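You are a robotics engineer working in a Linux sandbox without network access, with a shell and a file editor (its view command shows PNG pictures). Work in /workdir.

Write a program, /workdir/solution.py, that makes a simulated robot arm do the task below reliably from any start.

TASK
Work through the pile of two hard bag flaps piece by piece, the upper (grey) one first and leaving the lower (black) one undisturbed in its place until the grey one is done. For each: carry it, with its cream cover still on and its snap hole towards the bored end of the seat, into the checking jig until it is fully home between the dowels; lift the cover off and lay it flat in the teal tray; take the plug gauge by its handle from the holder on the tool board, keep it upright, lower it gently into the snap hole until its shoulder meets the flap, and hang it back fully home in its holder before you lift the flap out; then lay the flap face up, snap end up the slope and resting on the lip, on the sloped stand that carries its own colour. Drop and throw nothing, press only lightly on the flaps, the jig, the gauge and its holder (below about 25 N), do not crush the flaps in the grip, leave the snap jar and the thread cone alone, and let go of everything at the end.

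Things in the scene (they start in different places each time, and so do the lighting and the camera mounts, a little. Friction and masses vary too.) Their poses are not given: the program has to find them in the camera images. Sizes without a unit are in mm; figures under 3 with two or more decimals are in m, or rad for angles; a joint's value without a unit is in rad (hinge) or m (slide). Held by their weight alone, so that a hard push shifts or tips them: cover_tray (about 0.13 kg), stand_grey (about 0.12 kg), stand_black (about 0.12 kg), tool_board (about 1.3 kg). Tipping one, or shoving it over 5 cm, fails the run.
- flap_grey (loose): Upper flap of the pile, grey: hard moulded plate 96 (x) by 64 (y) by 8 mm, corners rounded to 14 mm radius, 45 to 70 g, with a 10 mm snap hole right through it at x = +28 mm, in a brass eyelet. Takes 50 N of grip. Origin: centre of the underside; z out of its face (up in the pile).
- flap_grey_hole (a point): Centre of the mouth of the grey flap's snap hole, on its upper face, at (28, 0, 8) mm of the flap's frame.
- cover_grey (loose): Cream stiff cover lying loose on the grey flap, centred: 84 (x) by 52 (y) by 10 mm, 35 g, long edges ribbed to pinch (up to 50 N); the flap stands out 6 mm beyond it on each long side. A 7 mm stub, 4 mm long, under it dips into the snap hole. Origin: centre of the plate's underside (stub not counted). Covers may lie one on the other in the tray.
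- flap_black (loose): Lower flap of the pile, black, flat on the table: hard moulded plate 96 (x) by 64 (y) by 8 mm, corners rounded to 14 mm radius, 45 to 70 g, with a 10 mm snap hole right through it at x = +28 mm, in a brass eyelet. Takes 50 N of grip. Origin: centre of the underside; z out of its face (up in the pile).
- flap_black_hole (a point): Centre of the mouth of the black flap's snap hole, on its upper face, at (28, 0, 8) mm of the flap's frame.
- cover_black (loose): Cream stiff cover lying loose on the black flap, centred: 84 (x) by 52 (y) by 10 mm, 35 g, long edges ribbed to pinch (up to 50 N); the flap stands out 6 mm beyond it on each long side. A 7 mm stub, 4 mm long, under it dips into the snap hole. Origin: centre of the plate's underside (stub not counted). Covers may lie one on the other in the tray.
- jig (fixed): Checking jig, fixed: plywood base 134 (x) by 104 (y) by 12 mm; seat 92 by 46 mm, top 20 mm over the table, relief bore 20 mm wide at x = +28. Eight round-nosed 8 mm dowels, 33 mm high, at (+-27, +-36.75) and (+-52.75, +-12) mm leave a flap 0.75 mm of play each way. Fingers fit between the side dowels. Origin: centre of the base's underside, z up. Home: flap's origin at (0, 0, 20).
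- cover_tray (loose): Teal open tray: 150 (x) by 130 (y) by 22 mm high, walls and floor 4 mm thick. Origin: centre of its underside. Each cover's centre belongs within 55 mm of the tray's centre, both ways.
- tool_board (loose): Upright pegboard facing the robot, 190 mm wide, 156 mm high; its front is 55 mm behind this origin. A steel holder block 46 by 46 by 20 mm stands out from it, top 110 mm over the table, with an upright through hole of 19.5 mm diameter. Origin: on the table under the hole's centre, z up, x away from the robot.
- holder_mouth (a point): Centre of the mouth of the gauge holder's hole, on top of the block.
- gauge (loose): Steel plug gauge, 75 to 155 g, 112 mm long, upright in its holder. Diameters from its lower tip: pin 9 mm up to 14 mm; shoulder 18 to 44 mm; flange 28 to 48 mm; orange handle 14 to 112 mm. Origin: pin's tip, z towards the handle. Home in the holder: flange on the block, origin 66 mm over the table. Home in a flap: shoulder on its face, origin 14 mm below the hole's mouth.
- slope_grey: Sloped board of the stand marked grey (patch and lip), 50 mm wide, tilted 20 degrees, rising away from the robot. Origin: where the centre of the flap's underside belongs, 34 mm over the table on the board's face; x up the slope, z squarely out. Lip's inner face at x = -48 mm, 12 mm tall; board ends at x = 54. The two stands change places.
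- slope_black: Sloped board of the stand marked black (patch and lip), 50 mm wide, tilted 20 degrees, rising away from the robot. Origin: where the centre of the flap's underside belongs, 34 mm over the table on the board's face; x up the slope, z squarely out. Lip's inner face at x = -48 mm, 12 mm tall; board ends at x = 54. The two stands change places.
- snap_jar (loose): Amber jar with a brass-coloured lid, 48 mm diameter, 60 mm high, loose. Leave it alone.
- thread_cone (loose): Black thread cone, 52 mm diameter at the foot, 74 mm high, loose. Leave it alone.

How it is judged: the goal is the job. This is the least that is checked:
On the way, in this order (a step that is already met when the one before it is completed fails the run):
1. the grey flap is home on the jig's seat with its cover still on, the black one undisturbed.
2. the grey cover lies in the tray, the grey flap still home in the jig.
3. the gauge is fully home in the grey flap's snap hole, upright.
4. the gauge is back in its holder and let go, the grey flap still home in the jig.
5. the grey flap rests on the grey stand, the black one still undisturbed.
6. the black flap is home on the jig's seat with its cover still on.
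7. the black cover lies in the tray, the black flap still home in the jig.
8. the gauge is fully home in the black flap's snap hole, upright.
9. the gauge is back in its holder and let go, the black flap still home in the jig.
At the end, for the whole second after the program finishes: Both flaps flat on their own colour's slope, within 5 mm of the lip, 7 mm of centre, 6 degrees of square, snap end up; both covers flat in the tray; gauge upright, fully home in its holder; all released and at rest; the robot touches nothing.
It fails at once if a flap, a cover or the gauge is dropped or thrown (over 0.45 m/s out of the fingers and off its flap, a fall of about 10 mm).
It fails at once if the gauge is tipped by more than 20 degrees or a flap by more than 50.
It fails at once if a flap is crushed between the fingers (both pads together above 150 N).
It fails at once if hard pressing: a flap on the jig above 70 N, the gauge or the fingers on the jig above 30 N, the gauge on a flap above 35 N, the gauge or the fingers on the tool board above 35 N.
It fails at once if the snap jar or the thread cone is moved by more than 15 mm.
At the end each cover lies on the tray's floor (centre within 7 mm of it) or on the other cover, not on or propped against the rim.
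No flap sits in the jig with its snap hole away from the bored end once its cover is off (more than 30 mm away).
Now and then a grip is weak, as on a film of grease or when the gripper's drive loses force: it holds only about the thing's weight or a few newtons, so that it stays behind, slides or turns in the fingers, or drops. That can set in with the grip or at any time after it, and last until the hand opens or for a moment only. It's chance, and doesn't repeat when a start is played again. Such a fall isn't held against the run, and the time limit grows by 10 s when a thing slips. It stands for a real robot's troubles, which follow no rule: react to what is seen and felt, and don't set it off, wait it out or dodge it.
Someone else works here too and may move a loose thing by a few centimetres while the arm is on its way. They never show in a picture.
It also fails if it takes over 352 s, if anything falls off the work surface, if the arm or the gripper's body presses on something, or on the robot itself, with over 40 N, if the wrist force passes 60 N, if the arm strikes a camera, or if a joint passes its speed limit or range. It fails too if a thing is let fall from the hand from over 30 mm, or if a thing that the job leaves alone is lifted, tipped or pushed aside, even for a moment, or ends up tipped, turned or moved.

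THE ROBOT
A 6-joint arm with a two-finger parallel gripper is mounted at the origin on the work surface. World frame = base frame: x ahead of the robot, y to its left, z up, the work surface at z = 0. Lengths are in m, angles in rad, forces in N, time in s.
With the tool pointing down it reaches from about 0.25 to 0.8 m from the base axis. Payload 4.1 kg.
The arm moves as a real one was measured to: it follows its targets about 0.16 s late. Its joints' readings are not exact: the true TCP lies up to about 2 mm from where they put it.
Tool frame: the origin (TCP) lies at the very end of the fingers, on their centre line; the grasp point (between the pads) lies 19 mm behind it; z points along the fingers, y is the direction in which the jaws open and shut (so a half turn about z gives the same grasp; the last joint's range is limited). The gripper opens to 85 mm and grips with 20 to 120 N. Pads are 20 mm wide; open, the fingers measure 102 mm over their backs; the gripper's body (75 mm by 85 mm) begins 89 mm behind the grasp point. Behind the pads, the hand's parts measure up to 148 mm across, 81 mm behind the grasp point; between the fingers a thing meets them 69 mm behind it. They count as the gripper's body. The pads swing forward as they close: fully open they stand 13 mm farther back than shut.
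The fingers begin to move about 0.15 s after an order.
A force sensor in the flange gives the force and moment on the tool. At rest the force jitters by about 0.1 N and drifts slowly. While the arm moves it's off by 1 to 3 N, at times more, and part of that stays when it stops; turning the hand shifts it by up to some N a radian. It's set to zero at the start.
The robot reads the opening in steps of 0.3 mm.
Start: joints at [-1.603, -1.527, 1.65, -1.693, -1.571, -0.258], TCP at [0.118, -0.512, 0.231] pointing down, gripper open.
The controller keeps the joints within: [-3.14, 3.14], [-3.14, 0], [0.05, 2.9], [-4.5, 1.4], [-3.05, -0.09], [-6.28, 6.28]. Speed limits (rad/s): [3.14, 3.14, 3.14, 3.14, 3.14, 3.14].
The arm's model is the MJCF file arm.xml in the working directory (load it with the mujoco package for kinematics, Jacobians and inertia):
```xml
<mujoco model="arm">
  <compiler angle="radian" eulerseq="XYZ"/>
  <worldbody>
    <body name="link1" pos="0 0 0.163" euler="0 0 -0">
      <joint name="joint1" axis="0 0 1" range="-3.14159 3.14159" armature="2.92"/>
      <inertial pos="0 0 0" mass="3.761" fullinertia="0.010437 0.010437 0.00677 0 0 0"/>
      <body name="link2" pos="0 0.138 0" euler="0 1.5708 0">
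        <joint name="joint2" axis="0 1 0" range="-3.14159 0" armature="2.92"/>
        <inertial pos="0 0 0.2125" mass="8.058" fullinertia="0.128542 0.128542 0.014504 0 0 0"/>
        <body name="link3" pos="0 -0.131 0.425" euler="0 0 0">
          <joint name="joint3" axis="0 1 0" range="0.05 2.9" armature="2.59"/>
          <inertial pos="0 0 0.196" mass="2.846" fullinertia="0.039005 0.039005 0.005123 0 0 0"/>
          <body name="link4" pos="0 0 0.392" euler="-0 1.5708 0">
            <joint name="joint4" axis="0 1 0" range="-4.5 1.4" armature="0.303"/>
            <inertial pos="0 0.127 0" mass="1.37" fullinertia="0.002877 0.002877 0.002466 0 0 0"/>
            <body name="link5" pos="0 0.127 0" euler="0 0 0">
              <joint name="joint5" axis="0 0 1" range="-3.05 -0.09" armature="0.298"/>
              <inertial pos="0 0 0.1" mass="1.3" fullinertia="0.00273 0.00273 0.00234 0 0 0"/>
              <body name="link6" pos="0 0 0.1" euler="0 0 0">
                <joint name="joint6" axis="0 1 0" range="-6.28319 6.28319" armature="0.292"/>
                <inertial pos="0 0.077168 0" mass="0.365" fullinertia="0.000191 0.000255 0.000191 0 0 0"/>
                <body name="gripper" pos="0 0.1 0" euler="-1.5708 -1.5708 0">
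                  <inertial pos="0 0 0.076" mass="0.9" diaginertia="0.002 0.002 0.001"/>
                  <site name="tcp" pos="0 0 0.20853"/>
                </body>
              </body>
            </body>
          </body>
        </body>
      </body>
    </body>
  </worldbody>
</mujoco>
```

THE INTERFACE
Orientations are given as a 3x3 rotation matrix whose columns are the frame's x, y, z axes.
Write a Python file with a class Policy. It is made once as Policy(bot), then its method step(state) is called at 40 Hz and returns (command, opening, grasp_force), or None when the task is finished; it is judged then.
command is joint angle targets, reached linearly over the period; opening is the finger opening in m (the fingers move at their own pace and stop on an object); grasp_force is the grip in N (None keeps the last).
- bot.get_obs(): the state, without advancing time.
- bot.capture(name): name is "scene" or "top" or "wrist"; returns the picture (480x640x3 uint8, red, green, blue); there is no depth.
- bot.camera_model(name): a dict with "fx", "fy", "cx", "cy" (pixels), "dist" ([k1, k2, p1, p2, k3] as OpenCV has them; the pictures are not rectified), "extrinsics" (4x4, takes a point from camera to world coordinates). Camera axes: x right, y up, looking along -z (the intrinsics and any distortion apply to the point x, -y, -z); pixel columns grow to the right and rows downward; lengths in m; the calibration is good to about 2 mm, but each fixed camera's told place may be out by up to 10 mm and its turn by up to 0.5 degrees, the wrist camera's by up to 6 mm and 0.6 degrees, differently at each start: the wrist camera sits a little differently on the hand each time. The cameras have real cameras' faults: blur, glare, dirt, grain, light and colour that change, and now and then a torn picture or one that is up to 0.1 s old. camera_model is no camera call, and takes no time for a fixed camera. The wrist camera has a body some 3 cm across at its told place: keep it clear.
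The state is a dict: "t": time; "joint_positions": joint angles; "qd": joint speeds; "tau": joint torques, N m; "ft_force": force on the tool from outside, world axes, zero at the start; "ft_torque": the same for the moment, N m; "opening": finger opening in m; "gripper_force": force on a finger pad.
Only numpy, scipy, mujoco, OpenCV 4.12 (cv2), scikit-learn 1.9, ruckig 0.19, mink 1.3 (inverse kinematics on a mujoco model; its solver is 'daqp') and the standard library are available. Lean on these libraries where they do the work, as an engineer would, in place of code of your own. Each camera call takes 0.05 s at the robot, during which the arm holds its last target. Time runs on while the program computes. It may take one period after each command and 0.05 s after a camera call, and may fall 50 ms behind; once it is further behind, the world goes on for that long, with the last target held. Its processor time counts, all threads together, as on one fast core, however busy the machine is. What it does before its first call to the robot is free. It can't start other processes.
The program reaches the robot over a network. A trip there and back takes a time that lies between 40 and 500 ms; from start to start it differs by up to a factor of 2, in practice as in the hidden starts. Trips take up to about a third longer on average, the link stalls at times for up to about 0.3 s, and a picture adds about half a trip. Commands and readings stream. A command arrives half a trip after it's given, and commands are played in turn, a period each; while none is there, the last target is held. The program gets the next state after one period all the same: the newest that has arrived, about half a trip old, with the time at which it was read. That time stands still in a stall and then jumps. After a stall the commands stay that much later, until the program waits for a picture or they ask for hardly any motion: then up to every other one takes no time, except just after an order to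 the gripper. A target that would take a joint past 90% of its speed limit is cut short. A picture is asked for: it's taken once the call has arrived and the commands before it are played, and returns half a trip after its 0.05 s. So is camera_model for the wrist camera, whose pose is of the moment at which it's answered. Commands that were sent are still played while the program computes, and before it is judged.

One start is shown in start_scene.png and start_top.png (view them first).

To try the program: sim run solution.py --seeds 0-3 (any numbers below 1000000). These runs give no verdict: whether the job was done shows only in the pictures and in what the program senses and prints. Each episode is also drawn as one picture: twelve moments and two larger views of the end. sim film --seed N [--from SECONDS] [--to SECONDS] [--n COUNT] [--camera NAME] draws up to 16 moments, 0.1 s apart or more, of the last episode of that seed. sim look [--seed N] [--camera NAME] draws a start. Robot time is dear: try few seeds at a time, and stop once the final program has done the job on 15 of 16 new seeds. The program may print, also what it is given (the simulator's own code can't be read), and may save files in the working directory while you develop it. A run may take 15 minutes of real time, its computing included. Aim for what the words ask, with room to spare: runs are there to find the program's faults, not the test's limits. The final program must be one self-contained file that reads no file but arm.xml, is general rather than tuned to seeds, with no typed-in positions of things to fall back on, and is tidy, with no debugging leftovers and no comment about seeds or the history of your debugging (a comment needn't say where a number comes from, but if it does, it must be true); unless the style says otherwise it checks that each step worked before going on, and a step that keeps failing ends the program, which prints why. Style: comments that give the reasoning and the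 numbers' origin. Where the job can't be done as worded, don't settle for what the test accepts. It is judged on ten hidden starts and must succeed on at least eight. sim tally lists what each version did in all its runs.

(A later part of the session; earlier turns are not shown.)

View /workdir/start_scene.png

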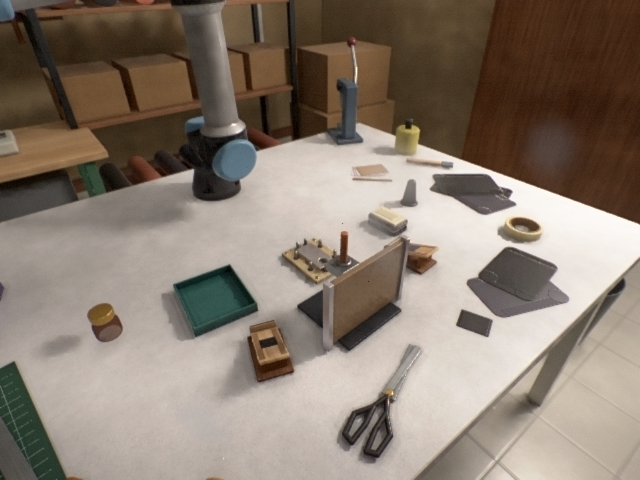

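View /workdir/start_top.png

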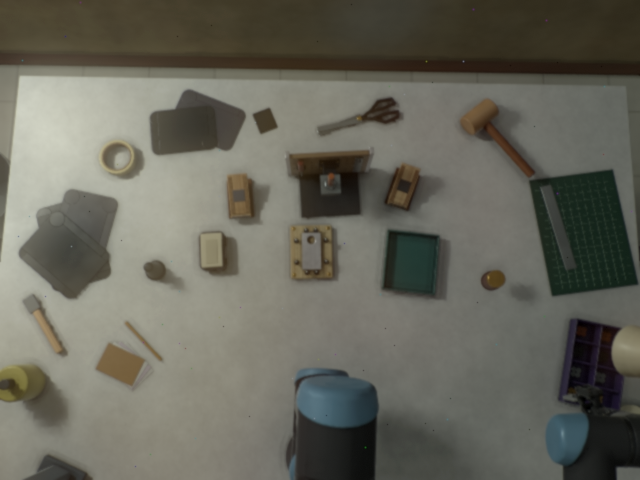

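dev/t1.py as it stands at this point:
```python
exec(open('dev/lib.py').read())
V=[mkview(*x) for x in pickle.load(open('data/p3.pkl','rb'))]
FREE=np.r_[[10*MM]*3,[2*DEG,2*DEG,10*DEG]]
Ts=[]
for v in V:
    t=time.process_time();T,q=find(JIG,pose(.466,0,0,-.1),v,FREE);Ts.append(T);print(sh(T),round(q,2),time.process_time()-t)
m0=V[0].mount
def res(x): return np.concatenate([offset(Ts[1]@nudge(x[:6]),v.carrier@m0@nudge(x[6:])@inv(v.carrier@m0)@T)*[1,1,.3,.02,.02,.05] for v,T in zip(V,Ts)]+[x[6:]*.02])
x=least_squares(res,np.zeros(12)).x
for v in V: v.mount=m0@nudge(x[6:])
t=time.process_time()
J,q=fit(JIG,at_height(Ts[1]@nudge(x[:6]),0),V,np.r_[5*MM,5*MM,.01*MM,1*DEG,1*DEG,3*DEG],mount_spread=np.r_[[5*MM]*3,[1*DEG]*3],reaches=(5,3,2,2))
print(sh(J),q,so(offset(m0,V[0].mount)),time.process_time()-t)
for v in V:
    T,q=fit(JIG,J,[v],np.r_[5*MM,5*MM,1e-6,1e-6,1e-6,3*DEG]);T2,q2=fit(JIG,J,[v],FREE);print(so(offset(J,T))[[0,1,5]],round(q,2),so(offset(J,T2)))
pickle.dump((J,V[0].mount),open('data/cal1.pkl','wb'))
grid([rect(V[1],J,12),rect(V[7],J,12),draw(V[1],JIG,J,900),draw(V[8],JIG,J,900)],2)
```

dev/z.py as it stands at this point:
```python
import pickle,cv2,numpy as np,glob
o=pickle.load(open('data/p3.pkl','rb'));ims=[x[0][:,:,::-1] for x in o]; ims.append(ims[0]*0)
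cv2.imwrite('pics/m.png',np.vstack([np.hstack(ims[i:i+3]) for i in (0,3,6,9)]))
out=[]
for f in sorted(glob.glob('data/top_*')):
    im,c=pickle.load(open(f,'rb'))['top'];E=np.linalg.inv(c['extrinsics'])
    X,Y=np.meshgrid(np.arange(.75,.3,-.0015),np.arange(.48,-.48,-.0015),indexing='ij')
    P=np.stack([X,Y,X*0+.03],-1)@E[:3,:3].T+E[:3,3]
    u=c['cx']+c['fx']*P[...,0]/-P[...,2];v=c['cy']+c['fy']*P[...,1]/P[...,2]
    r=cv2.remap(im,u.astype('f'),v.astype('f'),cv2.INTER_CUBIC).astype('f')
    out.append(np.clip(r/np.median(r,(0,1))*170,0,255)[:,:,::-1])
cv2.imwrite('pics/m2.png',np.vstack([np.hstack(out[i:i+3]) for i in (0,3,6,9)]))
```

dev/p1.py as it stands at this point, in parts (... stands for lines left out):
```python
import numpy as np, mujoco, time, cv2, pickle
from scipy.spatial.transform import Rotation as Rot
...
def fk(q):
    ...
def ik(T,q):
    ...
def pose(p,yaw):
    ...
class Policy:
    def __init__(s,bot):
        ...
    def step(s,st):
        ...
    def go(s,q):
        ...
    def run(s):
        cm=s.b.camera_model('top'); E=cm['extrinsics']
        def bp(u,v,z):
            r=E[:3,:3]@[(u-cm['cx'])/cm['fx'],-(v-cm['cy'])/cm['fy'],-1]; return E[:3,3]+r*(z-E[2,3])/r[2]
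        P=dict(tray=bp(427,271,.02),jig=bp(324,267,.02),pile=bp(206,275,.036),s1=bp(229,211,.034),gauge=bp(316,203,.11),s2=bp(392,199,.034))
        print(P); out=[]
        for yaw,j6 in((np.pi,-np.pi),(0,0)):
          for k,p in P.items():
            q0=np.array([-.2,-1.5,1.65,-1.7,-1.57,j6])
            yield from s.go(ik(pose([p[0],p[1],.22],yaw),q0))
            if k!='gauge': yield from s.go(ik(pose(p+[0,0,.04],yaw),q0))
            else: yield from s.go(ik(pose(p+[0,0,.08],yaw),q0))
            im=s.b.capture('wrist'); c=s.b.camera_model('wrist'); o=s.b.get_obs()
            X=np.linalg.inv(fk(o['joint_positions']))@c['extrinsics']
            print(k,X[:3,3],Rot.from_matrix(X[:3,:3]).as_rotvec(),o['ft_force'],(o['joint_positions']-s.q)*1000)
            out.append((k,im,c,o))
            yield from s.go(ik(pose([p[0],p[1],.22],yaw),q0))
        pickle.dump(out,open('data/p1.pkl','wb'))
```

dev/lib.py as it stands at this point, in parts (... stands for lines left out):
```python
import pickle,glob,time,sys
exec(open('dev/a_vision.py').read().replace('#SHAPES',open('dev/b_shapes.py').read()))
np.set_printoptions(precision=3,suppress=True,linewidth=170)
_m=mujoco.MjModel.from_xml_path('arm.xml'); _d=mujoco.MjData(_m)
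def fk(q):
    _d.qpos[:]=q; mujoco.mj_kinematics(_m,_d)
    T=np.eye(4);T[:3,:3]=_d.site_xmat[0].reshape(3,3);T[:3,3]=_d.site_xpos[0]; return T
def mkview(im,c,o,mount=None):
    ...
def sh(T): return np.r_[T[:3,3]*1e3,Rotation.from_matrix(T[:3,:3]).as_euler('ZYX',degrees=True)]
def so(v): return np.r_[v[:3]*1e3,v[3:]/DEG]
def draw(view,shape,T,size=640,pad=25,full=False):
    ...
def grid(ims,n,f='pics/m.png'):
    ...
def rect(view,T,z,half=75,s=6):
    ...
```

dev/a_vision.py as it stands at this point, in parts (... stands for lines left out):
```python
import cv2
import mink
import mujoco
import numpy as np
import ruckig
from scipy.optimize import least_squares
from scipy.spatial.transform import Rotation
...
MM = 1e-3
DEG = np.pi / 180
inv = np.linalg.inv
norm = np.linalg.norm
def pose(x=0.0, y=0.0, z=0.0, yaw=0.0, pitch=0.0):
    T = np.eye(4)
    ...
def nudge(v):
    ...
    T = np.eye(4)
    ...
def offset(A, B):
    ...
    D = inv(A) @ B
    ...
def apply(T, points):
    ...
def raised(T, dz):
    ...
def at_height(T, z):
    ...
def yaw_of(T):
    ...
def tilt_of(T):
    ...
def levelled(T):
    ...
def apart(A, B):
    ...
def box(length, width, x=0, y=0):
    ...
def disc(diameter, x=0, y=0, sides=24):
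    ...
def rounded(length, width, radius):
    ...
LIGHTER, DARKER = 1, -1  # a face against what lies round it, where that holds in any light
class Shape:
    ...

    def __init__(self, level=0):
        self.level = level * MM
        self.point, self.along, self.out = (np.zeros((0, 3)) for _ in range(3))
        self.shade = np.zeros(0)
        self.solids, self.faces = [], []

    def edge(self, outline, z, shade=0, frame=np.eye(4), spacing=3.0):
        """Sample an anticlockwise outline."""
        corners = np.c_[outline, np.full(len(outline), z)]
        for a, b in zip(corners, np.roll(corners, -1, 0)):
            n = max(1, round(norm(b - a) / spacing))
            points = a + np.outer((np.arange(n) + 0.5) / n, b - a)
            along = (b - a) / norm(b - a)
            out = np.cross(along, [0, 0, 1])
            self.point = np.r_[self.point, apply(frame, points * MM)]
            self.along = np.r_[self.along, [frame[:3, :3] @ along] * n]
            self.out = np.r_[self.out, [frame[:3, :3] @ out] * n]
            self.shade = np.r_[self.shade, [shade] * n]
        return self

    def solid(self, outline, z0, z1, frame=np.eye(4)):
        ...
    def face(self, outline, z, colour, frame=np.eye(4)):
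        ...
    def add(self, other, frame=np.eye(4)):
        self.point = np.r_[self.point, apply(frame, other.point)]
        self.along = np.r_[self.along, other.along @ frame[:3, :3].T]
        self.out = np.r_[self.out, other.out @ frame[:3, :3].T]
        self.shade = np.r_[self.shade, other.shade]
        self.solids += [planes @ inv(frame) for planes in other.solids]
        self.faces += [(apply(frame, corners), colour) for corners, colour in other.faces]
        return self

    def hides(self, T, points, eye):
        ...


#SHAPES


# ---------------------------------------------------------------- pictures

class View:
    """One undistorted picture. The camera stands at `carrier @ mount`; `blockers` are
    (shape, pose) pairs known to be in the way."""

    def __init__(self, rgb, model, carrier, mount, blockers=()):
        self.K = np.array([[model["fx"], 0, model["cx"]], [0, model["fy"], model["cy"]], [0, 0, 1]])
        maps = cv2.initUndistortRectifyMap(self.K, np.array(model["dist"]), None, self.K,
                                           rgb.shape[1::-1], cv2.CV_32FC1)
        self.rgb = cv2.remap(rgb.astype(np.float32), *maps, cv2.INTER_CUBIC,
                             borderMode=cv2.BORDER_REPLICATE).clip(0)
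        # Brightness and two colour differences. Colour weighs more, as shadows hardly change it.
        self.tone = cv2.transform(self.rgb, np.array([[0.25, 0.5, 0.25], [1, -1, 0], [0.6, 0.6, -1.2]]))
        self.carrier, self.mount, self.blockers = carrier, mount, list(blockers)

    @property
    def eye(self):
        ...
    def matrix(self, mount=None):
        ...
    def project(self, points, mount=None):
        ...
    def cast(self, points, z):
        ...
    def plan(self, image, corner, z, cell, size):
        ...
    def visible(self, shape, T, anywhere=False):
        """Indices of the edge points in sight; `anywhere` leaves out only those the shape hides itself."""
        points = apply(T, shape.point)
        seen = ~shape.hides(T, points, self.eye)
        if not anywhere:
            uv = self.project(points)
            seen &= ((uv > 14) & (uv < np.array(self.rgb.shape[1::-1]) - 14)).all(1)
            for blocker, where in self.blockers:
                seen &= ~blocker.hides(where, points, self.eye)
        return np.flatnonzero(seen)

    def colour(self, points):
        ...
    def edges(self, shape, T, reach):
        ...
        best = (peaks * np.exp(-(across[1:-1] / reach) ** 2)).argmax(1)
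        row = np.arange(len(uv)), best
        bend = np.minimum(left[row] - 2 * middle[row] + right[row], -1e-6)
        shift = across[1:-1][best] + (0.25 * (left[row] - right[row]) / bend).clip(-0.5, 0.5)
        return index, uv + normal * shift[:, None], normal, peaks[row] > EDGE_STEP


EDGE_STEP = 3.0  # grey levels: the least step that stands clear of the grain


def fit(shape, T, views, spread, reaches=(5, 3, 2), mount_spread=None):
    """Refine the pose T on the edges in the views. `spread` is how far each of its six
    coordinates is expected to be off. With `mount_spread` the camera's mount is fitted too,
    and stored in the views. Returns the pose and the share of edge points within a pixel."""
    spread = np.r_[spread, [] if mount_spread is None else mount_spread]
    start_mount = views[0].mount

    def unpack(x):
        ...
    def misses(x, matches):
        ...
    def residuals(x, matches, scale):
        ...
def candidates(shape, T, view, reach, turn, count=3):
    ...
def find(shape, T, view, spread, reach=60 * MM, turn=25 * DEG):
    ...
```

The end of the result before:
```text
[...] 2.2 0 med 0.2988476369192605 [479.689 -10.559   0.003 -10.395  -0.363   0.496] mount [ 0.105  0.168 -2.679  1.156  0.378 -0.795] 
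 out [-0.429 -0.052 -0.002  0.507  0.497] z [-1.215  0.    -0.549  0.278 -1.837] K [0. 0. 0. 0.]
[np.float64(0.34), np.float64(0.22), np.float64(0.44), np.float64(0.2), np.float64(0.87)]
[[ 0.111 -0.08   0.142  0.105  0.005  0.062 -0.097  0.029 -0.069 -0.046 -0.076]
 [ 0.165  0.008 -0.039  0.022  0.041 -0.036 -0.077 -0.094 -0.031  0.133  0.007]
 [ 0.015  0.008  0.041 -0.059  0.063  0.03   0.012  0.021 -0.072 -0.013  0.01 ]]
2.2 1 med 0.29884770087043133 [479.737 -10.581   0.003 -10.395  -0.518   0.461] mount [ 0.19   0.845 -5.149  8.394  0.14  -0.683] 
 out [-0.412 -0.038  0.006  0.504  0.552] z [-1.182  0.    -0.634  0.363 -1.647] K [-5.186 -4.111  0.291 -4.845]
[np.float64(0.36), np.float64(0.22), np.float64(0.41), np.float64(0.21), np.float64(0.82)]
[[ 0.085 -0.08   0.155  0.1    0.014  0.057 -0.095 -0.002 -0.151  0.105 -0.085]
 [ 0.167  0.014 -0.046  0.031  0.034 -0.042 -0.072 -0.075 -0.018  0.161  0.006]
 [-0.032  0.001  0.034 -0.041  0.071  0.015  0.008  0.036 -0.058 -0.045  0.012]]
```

```bash
cd /workdir; cat > dev/b_shapes.py <<'E'
JIG = Shape(16).edge(box(133.5, 103.5), 10).edge(box(92, 46), 20).edge(disc(20.6, 28), 19.6).solid(box(92, 46), 12, 19.5)
for c in np.r_[box(54,73.5),box(105.5,24)]: JIG.edge(disc(13,*c,16),13.5,DARKER).solid(disc(9.5,*c,8),12,33)
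SLOPE=pose(z=34*MM,pitch=-20*DEG)
STAND=Shape(34).edge(box(106,50,1),0,frame=SLOPE).edge(box(30,30),0.3,DARKER,SLOPE)
COVER=Shape(10).edge(box(84,52),10,LIGHTER).solid(box(84,52),0,10)
FLAP=Shape(8).edge(rounded(96,64,14),8,DARKER).solid(rounded(96,64,14),0,8)
COVERED=Shape(14).add(FLAP).add(COVER,pose(z=8*MM))
TRAY=Shape(22).edge(box(150,130),22).edge(box(142,122),22)
HOLDER=Shape(110).edge(box(46,46),110).edge(disc(14),178).edge(disc(28),114).solid(disc(14),114,178)
def fingers(opening):
    s=Shape(); w=opening/MM/2; tip=-(57.2-np.sqrt(57.5**2-(w-5.5)**2))
    for k in (1,-1):
        s.solid(box(26,14,0,k*(w+4)),tip-70,tip+2).solid(box(44,90,0,k*(w+40)),-140,tip-58)
    return s
E
cat > dev/t3.py <<'E'
exec(open('dev/lib.py').read())
J0,M0=pickle.load(open('data/cal1.pkl','rb'))
V=[mkview(*x,M0) for x in pickle.load(open('data/p3.pkl','rb'))]
J,q=fit(JIG,at_height(J0,0),V,np.r_[5*MM,5*MM,.01*MM,1*DEG,1*DEG,3*DEG],mount_spread=np.r_[[5*MM]*3,[1*DEG]*3],reaches=(5,3,2,2));M=V[0].mount;print(sh(J),q)
pickle.dump((J,M),open('data/cal1.pkl','wb'))
W=[mkview(*x[1:],M) for x in pickle.load(open('data/p1.pkl','rb'))]
PL=np.r_[10*MM,10*MM,1e-6,1e-6,1e-6,10*DEG];FREE=np.r_[[10*MM]*3,[2*DEG,2*DEG,10*DEG]]
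R=[]
for i,(S,g) in enumerate([(TRAY,pose(.446,-.25)),(JIG,pose(.466,0)),(COVERED,pose(.455,.29,.018)),(STAND,pose(.615,.234)),(HOLDER,pose(.606,.016)),(STAND,pose(.63,-.175))]):
    for k in (i,i+6):
        T,q=find(S,g,W[k],PL);print(i,sh(T),round(q,2))
    T,q=fit(S,T,[W[i],W[i+6]],PL);R.append(T)
    T,q=fit(S,T,[W[i],W[i+6]],FREE);print('  both',sh(T),round(q,2))
grid([rect(W[3],R[3]@SLOPE,0),rect(W[9],R[3]@SLOPE,0),rect(W[2],R[2],18),rect(W[8],R[2],18)],2)
grid([rect(W[5],R[5],6),rect(W[11],R[5],6),rect(W[10],R[4],8,150,3),rect(W[6],R[0],22,90,5)],2,'pics/m2.png')
E
python dev/t3.py
```

View /workdir/pics/m.png

View /workdir/pics/m2.png

```text
[479.681 -10.578  -0.    -10.387  -0.366   0.408] 0.9245336348219333
0 [ 460.861 -266.733   -0.       8.704    0.       0.   ] 0.62
0 [ 460.474 -262.977   -0.       8.639   -0.       0.   ] 0.76
  both [ 460.227 -263.023   -0.598    8.709    0.259   -0.107] 0.66
1 [479.564 -10.648   0.    -10.449  -0.      0.   ] 0.93
1 [479.672 -10.636   0.    -10.361  -0.      0.   ] 0.91
  both [479.674 -10.554   0.072 -10.399  -0.315   0.556] 0.92
2 [465.114 278.265  18.     17.886  -0.     -0.   ] 0.69
2 [464.713 278.096  18.     18.05   -0.      0.   ] 0.77
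  both [464.926 278.105  17.126  17.904   2.26   -0.135] 0.8
3 [625.356 225.031  -0.     -0.253   0.      0.   ] 0.74
3 [624.916 225.138  -0.      0.039  -0.      0.   ] 0.97
  both [625.087 225.311  -0.61    0.069  -0.4     0.41 ] 0.85
4 [618.452   0.485   0.      8.025   0.      0.   ] 0.76
4 [618.6     0.571  -0.      7.785   0.     -0.   ] 0.74
  both [616.545   0.076   0.339   7.885   1.026  -0.103] 0.77
5 [ 642.434 -192.742   -0.       0.881    0.       0.   ] 0.75
5 [ 641.849 -192.471   -0.       1.102   -0.      -0.   ] 0.99
  both [ 644.254 -192.756   -0.676    1.322   -2.554   -0.18 ] 0.83
```

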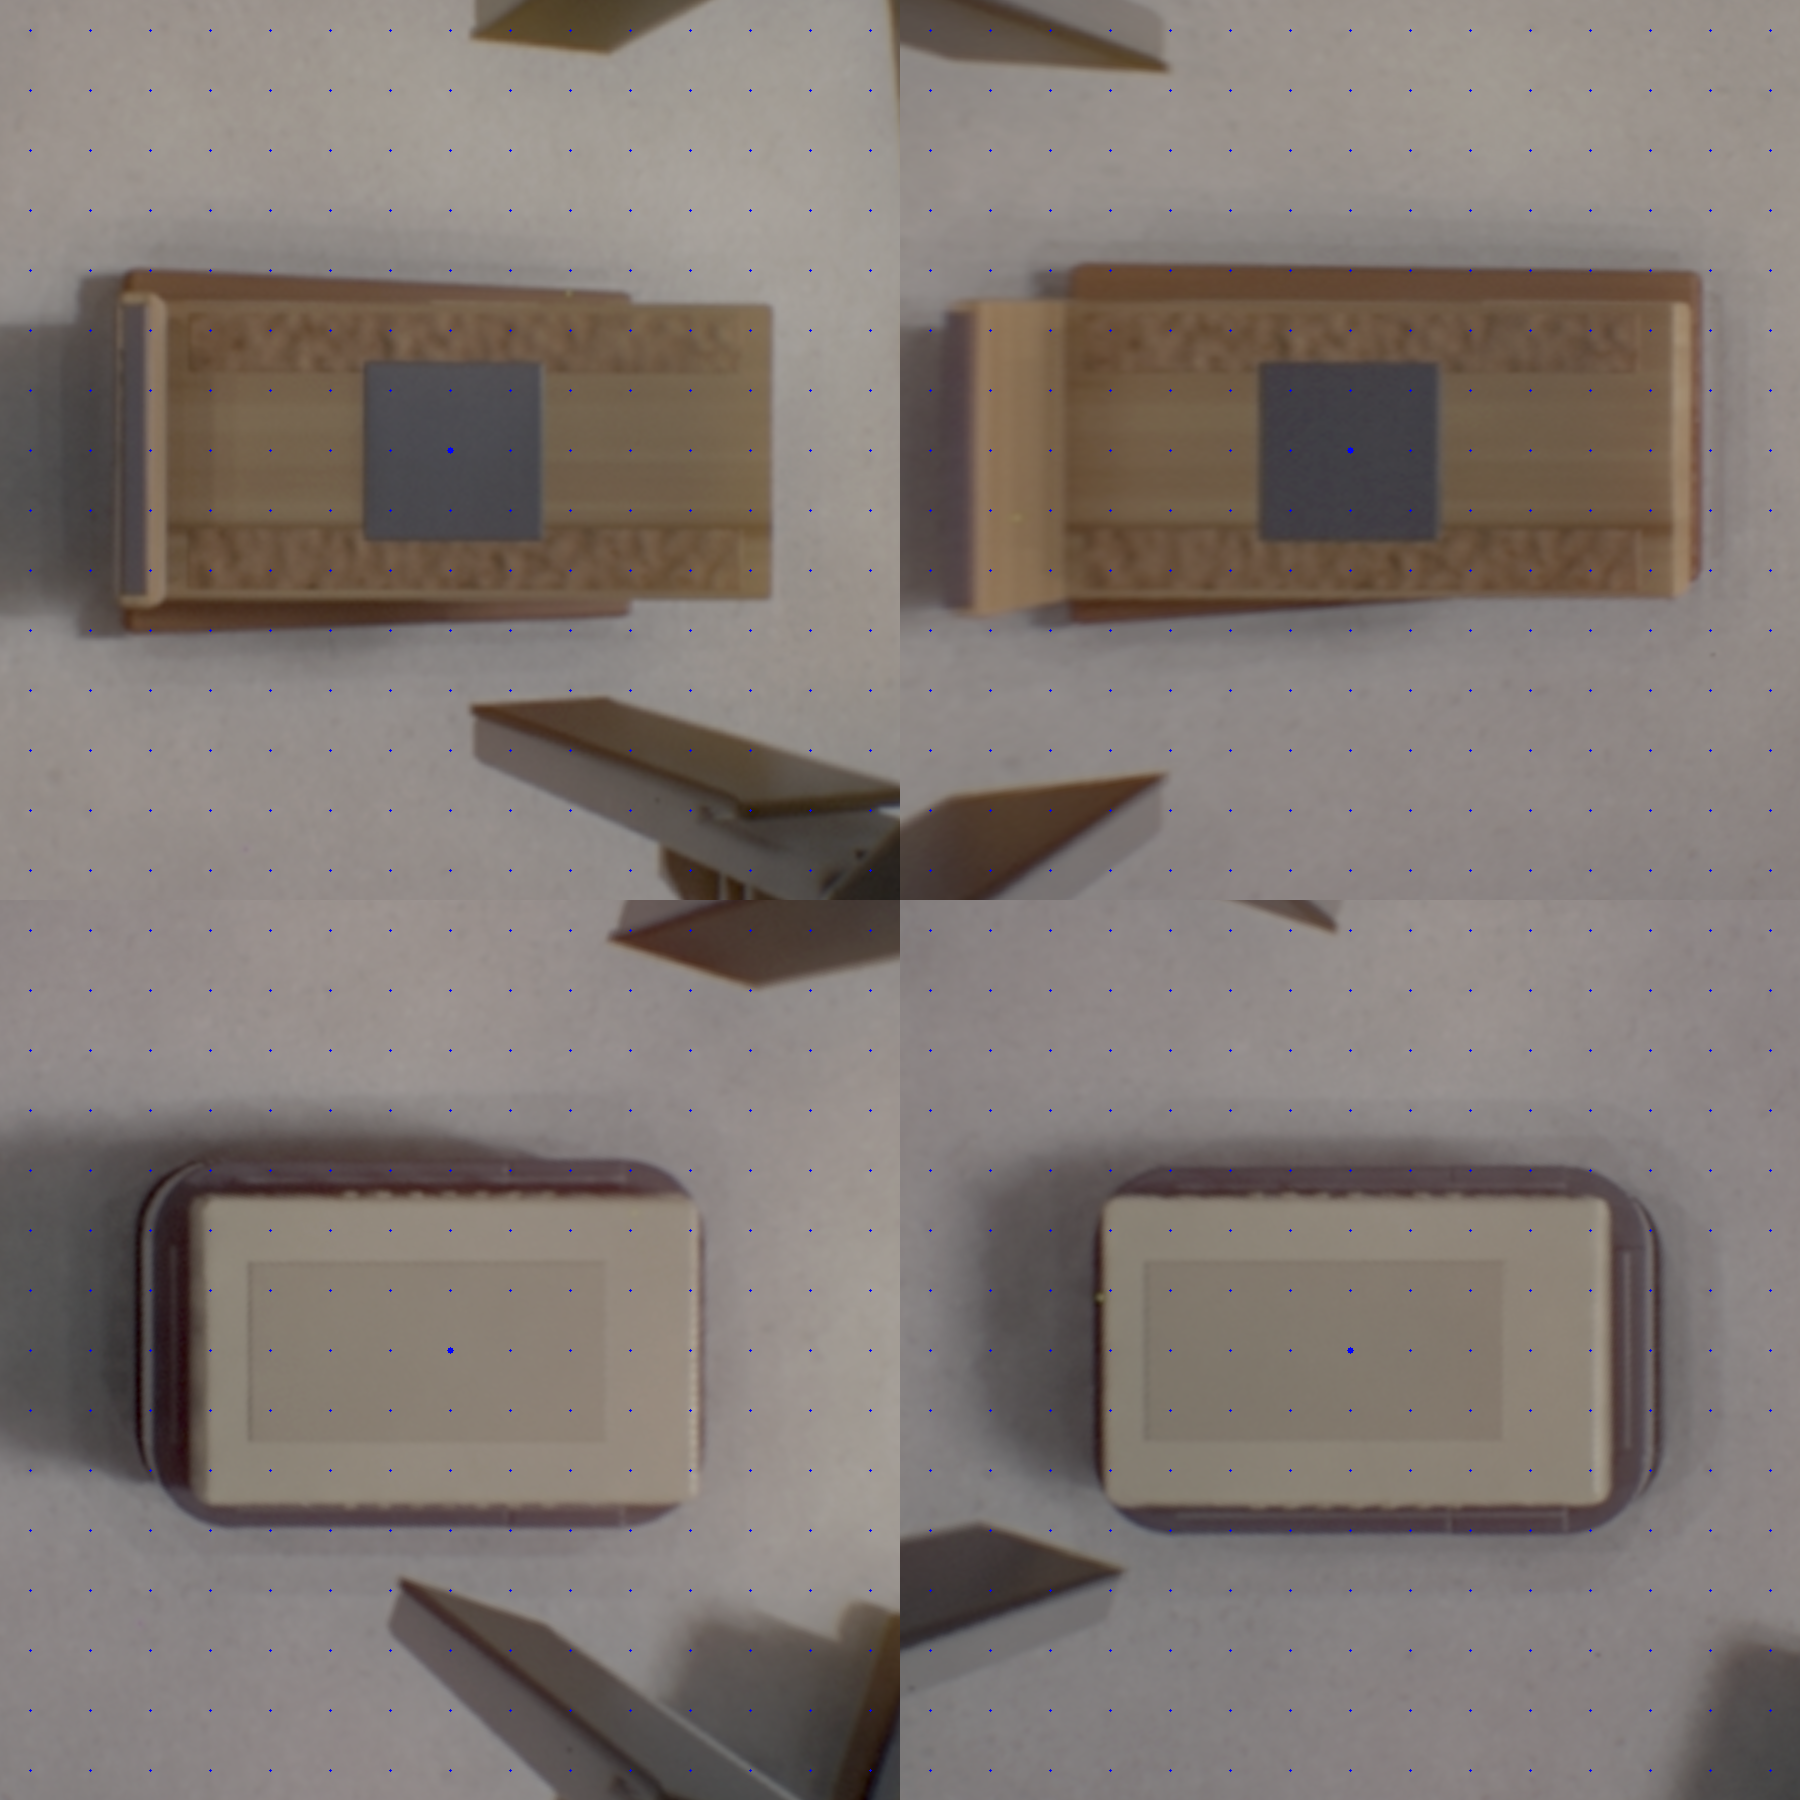

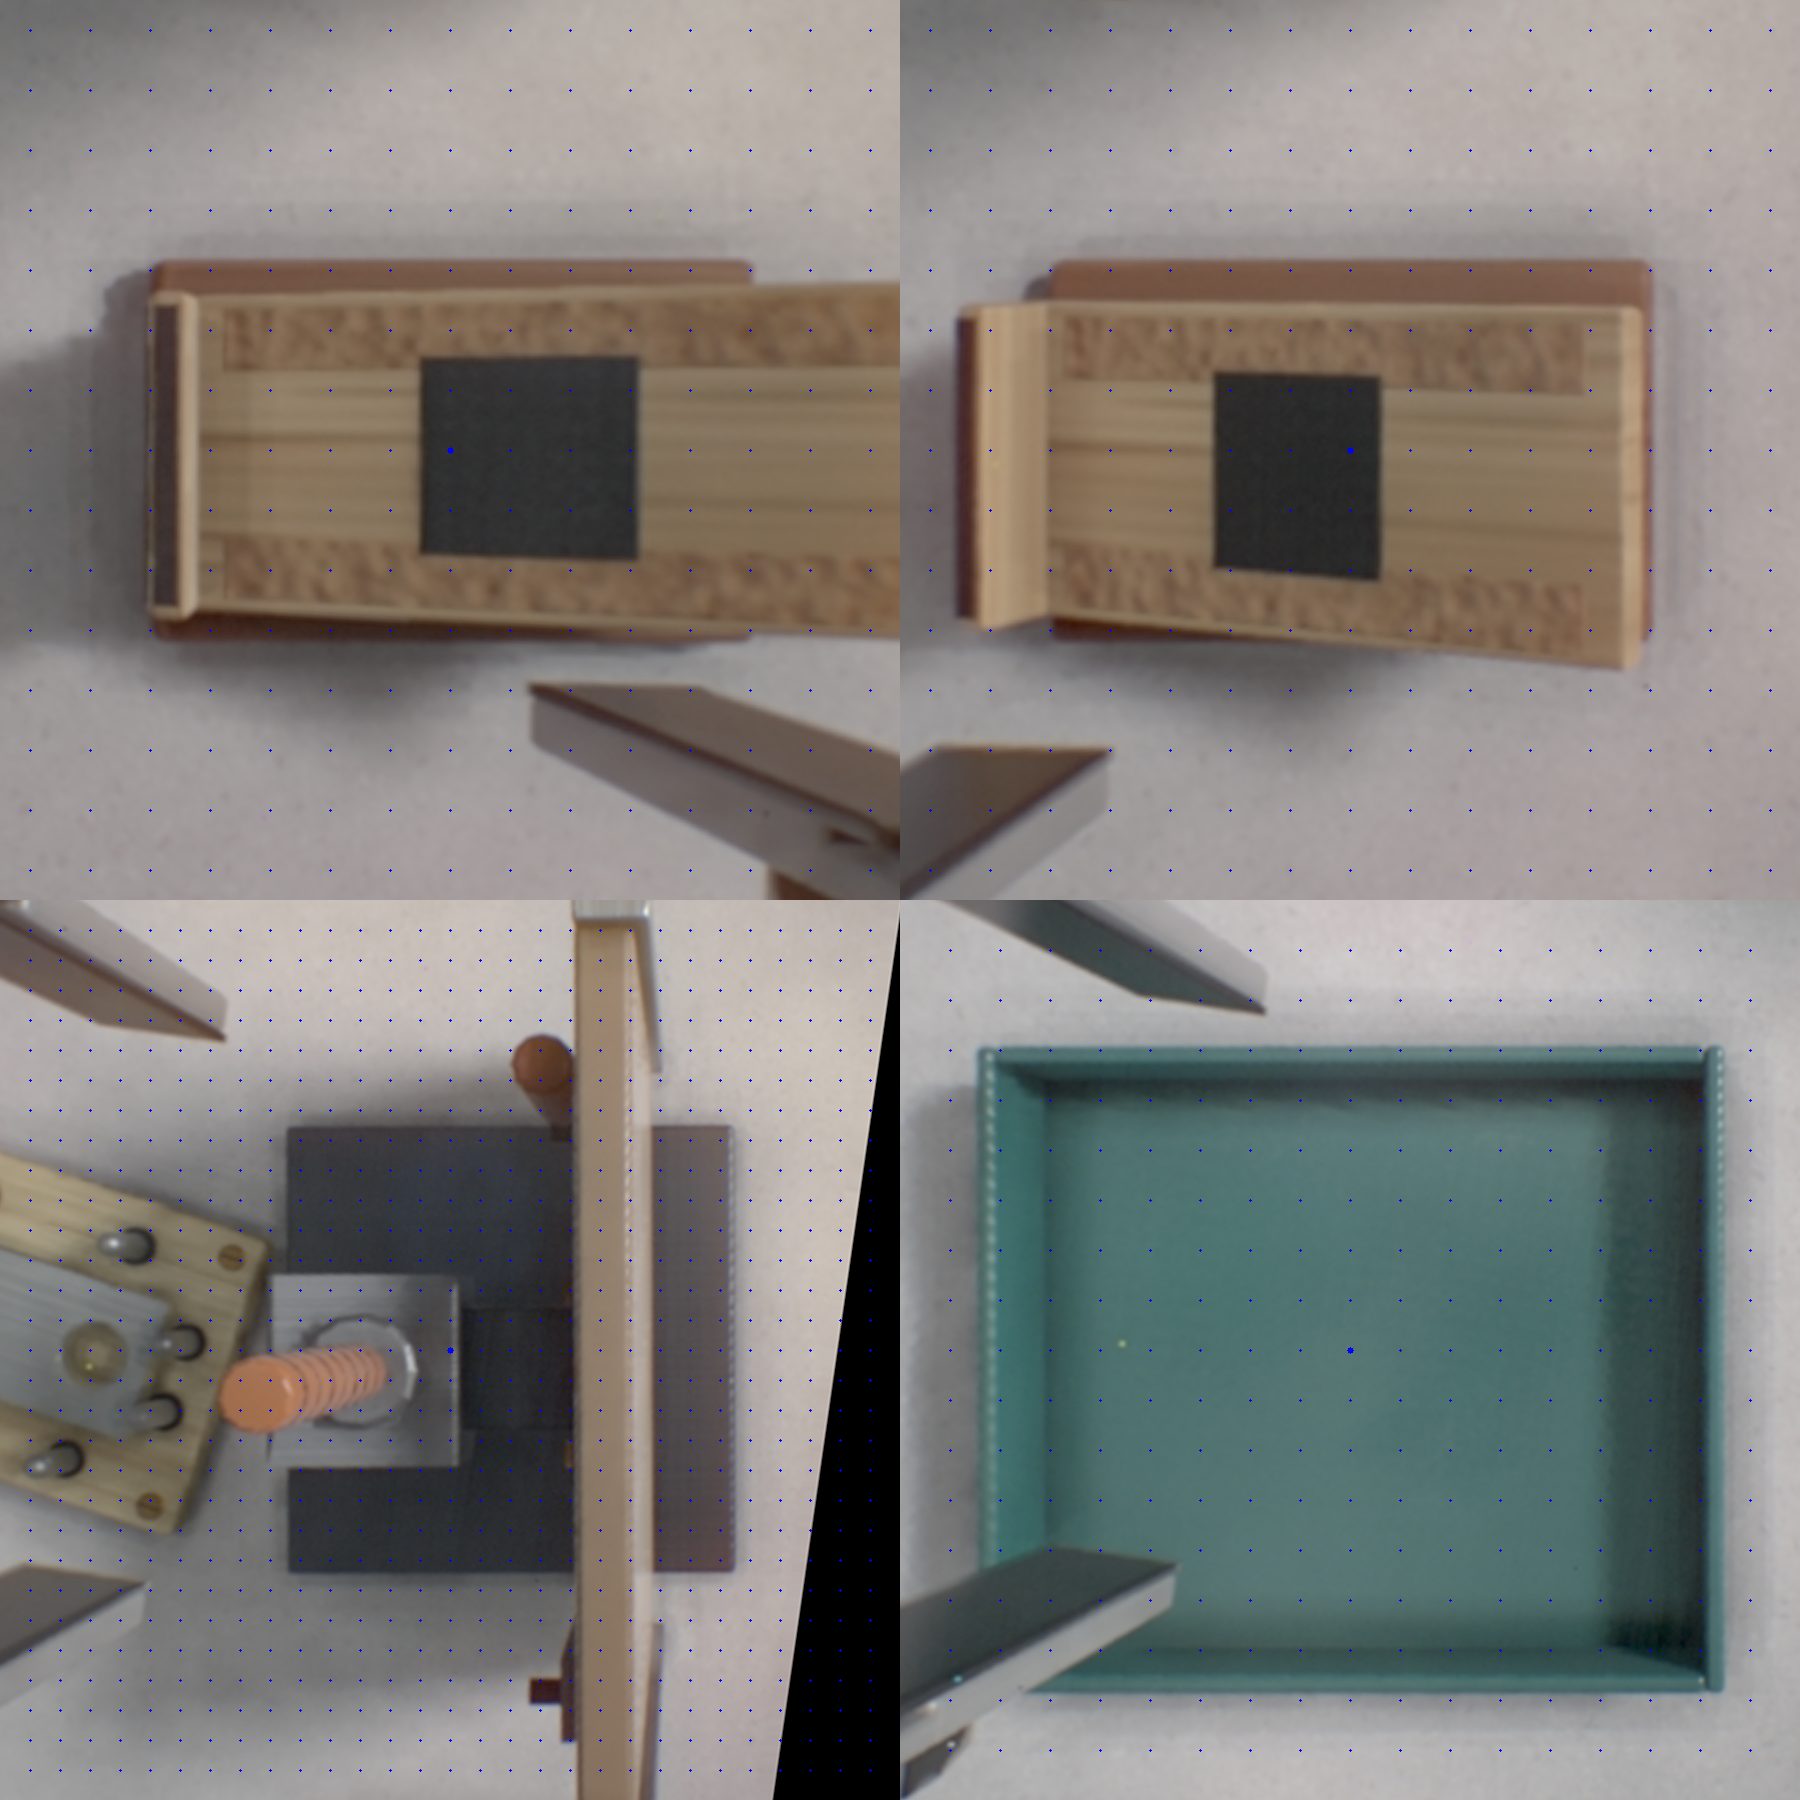

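```bash
cd /workdir; python - <<'E'
s=open('dev/a_vision.py').read()
s=s.replace("self.shade = np.zeros(0)\n","self.shade, self.far_only = np.zeros(0), np.zeros(0, bool)\n")
s=s.replace('''shade=0, frame=np.eye(4), spacing=3.0):
        """Sample an anticlockwise outline."""''','''shade=0, frame=np.eye(4), far_only=False):
        """Sample an anticlockwise outline every 3 mm. A `far_only` edge shows only where the
        side below it, which has the same colour, faces away from the camera."""''')
s=s.replace("/ spacing))","/ 3))")
s=s.replace("[shade] * n]\n","[shade] * n]\n            self.far_only = np.r_[self.far_only, [far_only] * n]\n")
s=s.replace("other.shade]\n","other.shade]\n        self.far_only = np.r_[self.far_only, other.far_only]\n")
s=s.replace("""        if not anywhere:
""","""        seen &= ~shape.far_only | ((shape.out @ T[:3, :3].T * (self.eye - points)).sum(1) < 0)
        if not anywhere:
""")
s+='''

def overview(shape, view, count=1):
    """Rough poses of a thing from the top camera, anywhere within reach ahead of the robot:
    its coloured faces are drawn at each turn and correlated with a map of the table."""
    cell, corner, size = 3 * MM, np.array([0.15, -0.75]), (240, 500)
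    plan = view.plan(view.rgb, corner, shape.level, cell, size)
    plan = cv2.transform(plan / np.median(plan, (0, 1)), TONE)
    middle = corner + cell * np.array(size) / 2
    scores, poses = [], []
    for yaw in np.arange(-45, 46, 5) * DEG:
        T = pose(*middle, 0, yaw)
        faces = [(view.cast(apply(T, corners), shape.level) - middle) / cell for corners, _ in shape.faces]
        half = int(np.abs(np.vstack(faces)).max()) + 3
        stamp = np.full((2 * half + 1, 2 * half + 1, 3), 200, np.uint8)
        for corners, (_, colour) in zip(faces, shape.faces):
            cv2.fillConvexPoly(stamp, np.round((corners + half) * 16).astype(np.int32),
                               [200 * c for c in colour], shift=4)
        stamp = cv2.transform(cv2.GaussianBlur(stamp.astype(np.float32), (0, 0), 0.8), TONE)
        scores.append(np.pad(cv2.matchTemplate(plan, stamp, cv2.TM_CCOEFF_NORMED), half))
        poses.append(T)
    scores, found = np.array(scores), []
    for _ in range(count):
        k, y, x = np.unravel_index(scores.argmax(), scores.shape)
        found.append((pose(*(corner + cell * np.array([x, y]) - middle)) @ poses[k], scores.max()))
        scores[:, max(y - 20, 0):y + 21, max(x - 20, 0):x + 21] = -1
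    return found
'''
s=s.replace("""        # Brightness and two colour differences. Colour weighs more, as shadows hardly change it.
        self.tone = cv2.transform(self.rgb, np.array([[0.25, 0.5, 0.25], [1, -1, 0], [0.6, 0.6, -1.2]]))
""","        self.tone = cv2.transform(self.rgb, TONE)\n")
s=s.replace("EDGE_STEP = 3.0  # grey levels: the least step that stands clear of the grain\n\n\n","")
s=s.replace("class View:","""# Brightness and two colour differences. Colour weighs more, as shadows hardly change it.
TONE = np.array([[0.25, 0.5, 0.25], [1, -1, 0], [0.6, 0.6, -1.2]])
EDGE_STEP = 3.0  # grey levels: the least step that counts as an edge


class View:""")
open('dev/a_vision.py','w').write(s)
E
cat > dev/b_shapes.py <<'E'
# Sizes are the task's. Those it does not give (dowel collars, the cover's printed panel, the
# stands' patch and foot, the tool board's foot, bevels) and the colours were measured in pictures.
JIG = (Shape(16).edge(box(133.5, 103.5), 10).edge(box(92, 46), 20).edge(disc(20.6, 28), 19.6)
       .solid(box(92, 46), 12, 19.5).face(box(134, 104), 12, (0.95, 0.8, 0.55))
       .face(box(92, 46), 20, (0.7, 0.7, 0.72)).face(disc(20, 28), 20, (0.6, 0.5, 0.35)))
DOWELS = Shape()
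for centre in np.r_[box(54, 73.5), box(105.5, 24)]:
    DOWELS.solid(disc(9.5, *centre, sides=8), 12, 33)
    JIG.edge(disc(13, *centre, sides=16), 13.5, DARKER).face(disc(11, *centre), 14, (0.35, 0.33, 0.3))
JIG.add(DOWELS)
SEAT = pose(z=20 * MM)

OUTLINE = rounded(96, 64, 14)
FLAP = (Shape(6).edge(OUTLINE, 7, DARKER, far_only=True).edge(OUTLINE, 1, DARKER)
        .solid(OUTLINE, 1, 7).face(OUTLINE, 0, (0.3, 0.3, 0.3)).face(OUTLINE, 8, (0.3, 0.3, 0.3))
        .edge(disc(10, 28), 8))
HOLE = pose(28 * MM, 0, 8 * MM)

PANEL = Shape(10).edge(box(60, 30, -4), 10.2, DARKER)
COVER = (Shape(10).edge(box(84, 52), 9, LIGHTER).add(PANEL).solid(box(84, 52), 0, 9)
         .face(box(81, 49), 10, (1.15, 1.08, 0.9)))
ON_FLAP = pose(z=8 * MM)
COVERED_FLAP = Shape(14).add(FLAP).add(COVER, ON_FLAP)

TRAY = (Shape(21).edge(box(150, 130), 21, DARKER, far_only=True).edge(box(150, 130), 1, DARKER)
        .solid(box(150, 130), 1, 21).face(box(150, 130), 22, (0.2, 0.42, 0.4)))

SLOPE = pose(z=34 * MM, pitch=-20 * DEG)
STAND = (Shape(34).edge(box(102, 50, 3), 0, frame=SLOPE).edge(box(30, 30), 0.3, DARKER, SLOPE)
         .edge(box(100, 63), 6, DARKER).solid(box(108, 50), -6, 0, SLOPE)
         .solid(box(6, 50, -51), 0, 12, SLOPE).face(box(100, 63), 6, (0.55, 0.33, 0.2))
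         .face(box(108, 50), 0, (0.95, 0.68, 0.42), SLOPE).face(box(28, 28), 0, (0.35, 0.33, 0.33), SLOPE))

BOARD = (Shape(110).edge(box(46, 46), 110).edge(box(148, 148, 20), 8, DARKER)
         .solid(box(46, 46), 90, 110).solid(box(14, 200, 61), 8, 157)
         .face(box(148, 148, 20), 8, (0.2, 0.2, 0.22))
         .face(box(156, 190), 0, (0.4, 0.3, 0.22), pose(55 * MM, 0, 78 * MM, pitch=90 * DEG))
         .face(box(12, 190, 61), 156, (0.75, 0.6, 0.45)).face(box(46, 46), 110, (0.6, 0.6, 0.62))
         .face(disc(14), 145, (0.8, 0.45, 0.3)).face(disc(14), 178, (0.9, 0.45, 0.25)))
IN_HOLDER = pose(z=66 * MM)

GAUGE = (Shape(80).edge(disc(13.6), 111.5).edge(disc(27.6, sides=32), 47.5).edge(disc(17.6), 14.5)
         .solid(disc(13.6), 48, 111.5).solid(disc(27.6, sides=32), 44, 47.5).solid(disc(17.6), 14.5, 44))


def setback(opening):
    """How far the fingertips stand behind the TCP. Each finger swings on a link; these
    figures for it give the told 13 mm at full opening."""
    return (57.2 - np.sqrt(57.5 ** 2 - (opening / MM / 2 - 5.5) ** 2)) * MM


def fingers(opening):
    """Generous boxes round the fingers and their links, in the hand's frame."""
    shape, half, tip = Shape(), opening / MM / 2, setback(opening) / MM
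    for side in (1, -1):
        shape.solid(box(24, 11, 0, side * (half + 4.7)), tip - 1.5, tip + 70)
        shape.solid(box(44, 90, 0, side * (half + 46)), tip + 58, 140)
    return shape
E
cat > dev/c_arm.py <<'E'


# ---------------------------------------------------------------- the arm

PERIOD = 1 / 40
OPEN = 85 * MM
GRIP = 30.0  # N: many times any thing's weight, and well under the 50 N that flaps and covers take
TOUCH = 3.0  # N: above what the force reading wanders by during a slow move

# Speed and acceleration. Carrying is mild enough for a loose cover to stay put on its flap.
FREE, CARRY, CLOSE = (0.4, 1.5), (0.25, 0.8), (0.05, 0.3)

# How far the command may run ahead of the last reading while feeling for contact. The arm was
# measured to press about 30 N per mm, so this bounds the force however late the readings come.
GENTLE, BRISK = 0.45 * MM, 0.8 * MM

# The hand's frame is the tool's turned over: z up and x towards the wrist camera,
# so that a hand holding a thing squarely has the thing's own axes.
TURN_OVER = np.diag([1.0, -1, -1, 1])


class Setback(Exception):
    """A step did not work; the message says why."""


class Arm:
    """Motion, fingers and wrist camera. Methods that take time are generators, which yield
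    once per period after setting `command` and `opening`."""

    def __init__(self, bot):
        model = mujoco.MjModel.from_xml_path("arm.xml")
        self.solver, self.reader = mink.Configuration(model), mink.Configuration(model)
        self.task = mink.FrameTask("tcp", "site", position_cost=1.0, orientation_cost=0.3)
        self.limits = [mink.ConfigurationLimit(model)]
        self.bot, self.state = bot, bot.get_obs()
        self.command, self.opening = np.array(self.state["joint_positions"]), OPEN
        self.solver.update(self.command)
        self.target = self.hand()
        self.camera = bot.camera_model("wrist")
        self.mount = inv(self.hand()) @ self.camera["extrinsics"]

    def hand(self):
        """The hand's pose by the last joint readings."""
        self.reader.update(np.array(self.state["joint_positions"]))
        return self.reader.get_transform_frame_to_world("tcp", "site").as_matrix() @ TURN_OVER

    def aim(self, hand):
        self.task.set_target(mink.SE3.from_matrix(hand @ TURN_OVER))
        for _ in range(2):
            velocity = mink.solve_ik(self.solver, [self.task], 1.0, "daqp", 1e-9, limits=self.limits)
            self.solver.integrate_inplace(velocity, 1.0)
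        self.target, self.command = hand, self.solver.q

    def move(self, goal, pace):
        """A straight, jerk-limited move."""
        def coordinates(T):
            yaw, pitch, roll = Rotation.from_matrix(T[:3, :3]).as_euler("ZYX")
            # Yaw is kept within one fixed turn, so the last joint never winds up.
            return [*T[:3, 3], (yaw + 0.75 * np.pi) % (2 * np.pi) - 0.75 * np.pi, pitch, roll]

        scale = np.array([1, 1, 1, 4.5, 3, 3])  # rad per metre of the pace
        plan, path = ruckig.InputParameter(6), ruckig.Trajectory(6)
        plan.current_position, plan.target_position = coordinates(self.target), coordinates(goal)
        plan.max_velocity, plan.max_acceleration = scale * pace[0], scale * pace[1]
        plan.max_jerk = scale * pace[1] * 8
        plan.synchronization = ruckig.Synchronization.Phase
        ruckig.Ruckig(6).calculate(plan, path)
        for t in np.arange(PERIOD, path.duration + PERIOD, PERIOD):
            c = path.at_time(min(t, path.duration))[0]
            self.aim(pose(*c[:5]) @ nudge([0, 0, 0, c[5], 0, 0]))
            yield

    def wait(self, done, seconds):
        """Until `done()` has held for three new readings, or the time is up."""
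        last, count = self.state["t"], 0
        deadline = last + seconds
        while count < 3 and last < deadline:
            yield
            if self.state["t"] > last:
                last, count = self.state["t"], count + 1 if done() else 0

    def settle(self):
        yield from self.wait(lambda: np.abs(self.state["joint_positions"] - self.command).max() < 2e-4, 1.2)

    def feel(self, goal, lead):
        """Creep straight to `goal`, unless something resists first; returns whether it did."""
        start = self.target
        way = goal[:3, 3] - start[:3, 3]
        length = norm(way)
        way = way / max(length, 1e-9)
        sent, forces = 0.0, []
        deadline = self.state["t"] + 3 + 1.5 * length / lead
        while True:
            reached = (self.hand()[:3, 3] - start[:3, 3]) @ way
            forces.append(-self.state["ft_force"] @ way)
            # The sensor's zero wanders, so contact is a rise over the last second, or a large one overall.
            if (forces[-1] - np.median(forces[-40:]) > TOUCH or forces[-1] - forces[0] > 3 * TOUCH
                    or self.state["t"] > deadline):
                self.aim(pose(*way * (reached - 0.1 * MM)) @ start)
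                yield from self.settle()
                return True
            if reached > length - 0.1 * MM:
                return False
            sent = min(length, sent + 3 * lead * PERIOD, max(sent, reached + lead))
            self.aim(pose(*way * sent) @ start)
            yield

    def open(self, opening):
        self.opening = opening
        yield from self.wait(lambda: abs(self.state["opening"] - opening) < 1 * MM, 2.0)

    def close_on(self, width):
        """Returns whether the fingers stopped, with a firm grip, on something that wide. They are
        sent only a little further, so that if a flap slips out they do not snatch its cover."""
        def gripping():
            return abs(self.state["opening"] - width) < 2.5 * MM and self.state["gripper_force"] > GRIP / 2

        self.opening = width - 7 * MM
        yield from self.wait(gripping, 2.0)
        return gripping()

    def look(self):
        yield from self.settle()
        rgb = self.bot.capture("wrist")
        self.state = self.bot.get_obs()
        hand = self.hand()
        return View(rgb, self.camera, hand, self.mount, [(fingers(self.state["opening"]), hand)])
E
cat > dev/t4.py <<'E'
exec(open('dev/lib.py').read())
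for f in sorted(glob.glob('data/top_*')):
    im,c=pickle.load(open(f,'rb'))['top'];v=View(im,c,c['extrinsics'],np.eye(4));t=time.process_time();o=''
    for S,n in((JIG,1),(COVERED_FLAP,1),(TRAY,1),(BOARD,1),(STAND,2)):
        r=overview(S,v,n+1)
        for T,q in r[:n]:
            o+='(%3.0f %4.0f %3.0f) %.2f '%(*sh(T)[[0,1,3]],q)
            if S is STAND:
                p=v.colour(apply(T@SLOPE,np.c_[disc(10),np.zeros(24)]*MM));w=v.colour(apply(T@SLOPE,np.c_[np.r_[disc(14,32),disc(14,-30)],np.zeros(48)]*MM))
                o+='[%.2f %.2f] '%((w-p)[2]/(w-p)[0],p.sum()/w.sum())
        o+='/%.2f | '%r[n][1]
    print(o,round(time.process_time()-t,1))
E
python dev/t4.py
```

```text
(462   -3  15) 0.82 /0.52 | (474  273 -10) 0.54 /0.49 | (480 -246 -10) 0.91 /0.67 | (612    3  -5) 0.90 /0.75 | (624 -216   0) 0.75 [0.05 0.66] (639  201 -15) 0.75 [0.40 0.42] /0.58 |  6.0
(468    6  -5) 0.57 /0.51 | (459  294  15) 0.75 /0.46 | (447 -249  10) 0.91 /0.64 | (603   15  10) 0.78 /0.72 | (615  237   0) 0.85 [-0.03 0.75] (633 -174   0) 0.84 [0.56 0.39] /0.57 |  5.6
(471   27  15) 0.76 /0.53 | (483  252 -20) 0.49 /0.44 | (471 -270  10) 0.88 /0.63 | (624    6   0) 0.91 /0.77 | (642 -198   0) 0.85 [0.37 0.40] (624  186  15) 0.71 [-0.04 0.75] /0.56 |  6.1
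(438  -24   5) 0.73 /0.48 | (609 -189 -20) 0.55 /0.48 | (450 -234  15) 0.86 /0.75 | (600    0  -5) 0.90 /0.75 | (609 -186 -20) 0.77 [0.37 0.54] (639  186   5) 0.70 [-0.03 0.76] /0.52 |  6.2
(483   21   0) 0.65 /0.50 | (483  270 -10) 0.57 /0.46 | (459 -240   0) 0.87 /0.64 | (612   15   5) 0.82 /0.74 | (633 -207  -5) 0.74 [-0.03 0.74] (648  180 -10) 0.70 [0.57 0.43] /0.64 |  5.8
(483   -3  15) 0.82 /0.52 | (468  243 -20) 0.55 /0.51 | (483 -258  -5) 0.90 /0.67 | (633   18  -5) 0.89 /0.77 | (654 -189  20) 0.83 [-0.55 0.88] (636  189 -10) 0.71 [0.49 0.24] /0.68 |  5.6
(492   30  -5) 0.69 /0.49 | (498  243  15) 0.54 /0.53 | (480 -261 -10) 0.88 /0.63 | (639   24   5) 0.85 /0.74 | (645 -189 -20) 0.79 [0.39 0.42] (219  477  45) 0.68 [-0.57 1.00] /0.63 |  5.6
(447   12  10) 0.68 /0.49 | (630 -198   5) 0.48 /0.45 | (471 -264 -15) 0.91 /0.62 | (618    6   0) 0.85 /0.74 | (630 -195   5) 0.78 [0.06 0.69] (651  207 -15) 0.74 [0.48 0.40] /0.65 |  5.7
(471    3 -10) 0.74 /0.53 | (447  228   0) 0.49 /0.43 | (471 -249 -15) 0.90 /0.67 | (636  -18   5) 0.91 /0.77 | (645 -195  -5) 0.72 [0.53 0.29] (621  201   0) 0.69 [0.09 0.68] /0.58 |  6.0
(450   12 -10) 0.73 /0.52 | (462  276  15) 0.50 /0.49 | (471 -252  15) 0.90 /0.67 | (612  -12 -10) 0.90 /0.76 | (627 -216   5) 0.76 [0.09 0.63] (642  192 -15) 0.75 [0.50 0.36] /0.62 |  5.9
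(459   -3   5) 0.76 /0.49 | (450  264 -20) 0.58 /0.47 | (474 -252   0) 0.86 /0.62 | (630   15   0) 0.88 /0.78 | (645 -195  -5) 0.82 [0.42 0.36] (636  186   5) 0.73 [0.14 0.64] /0.57 |  5.4
(477   18 -10) 0.74 /0.50 | (489  237 -15) 0.57 /0.49 | (474 -270 -10) 0.92 /0.65 | (630   -9   0) 0.92 /0.78 | (648 -198 -20) 0.80 [0.43 0.34] (630  210   5) 0.68 [0.20 0.61] /0.62 |  5.5
```

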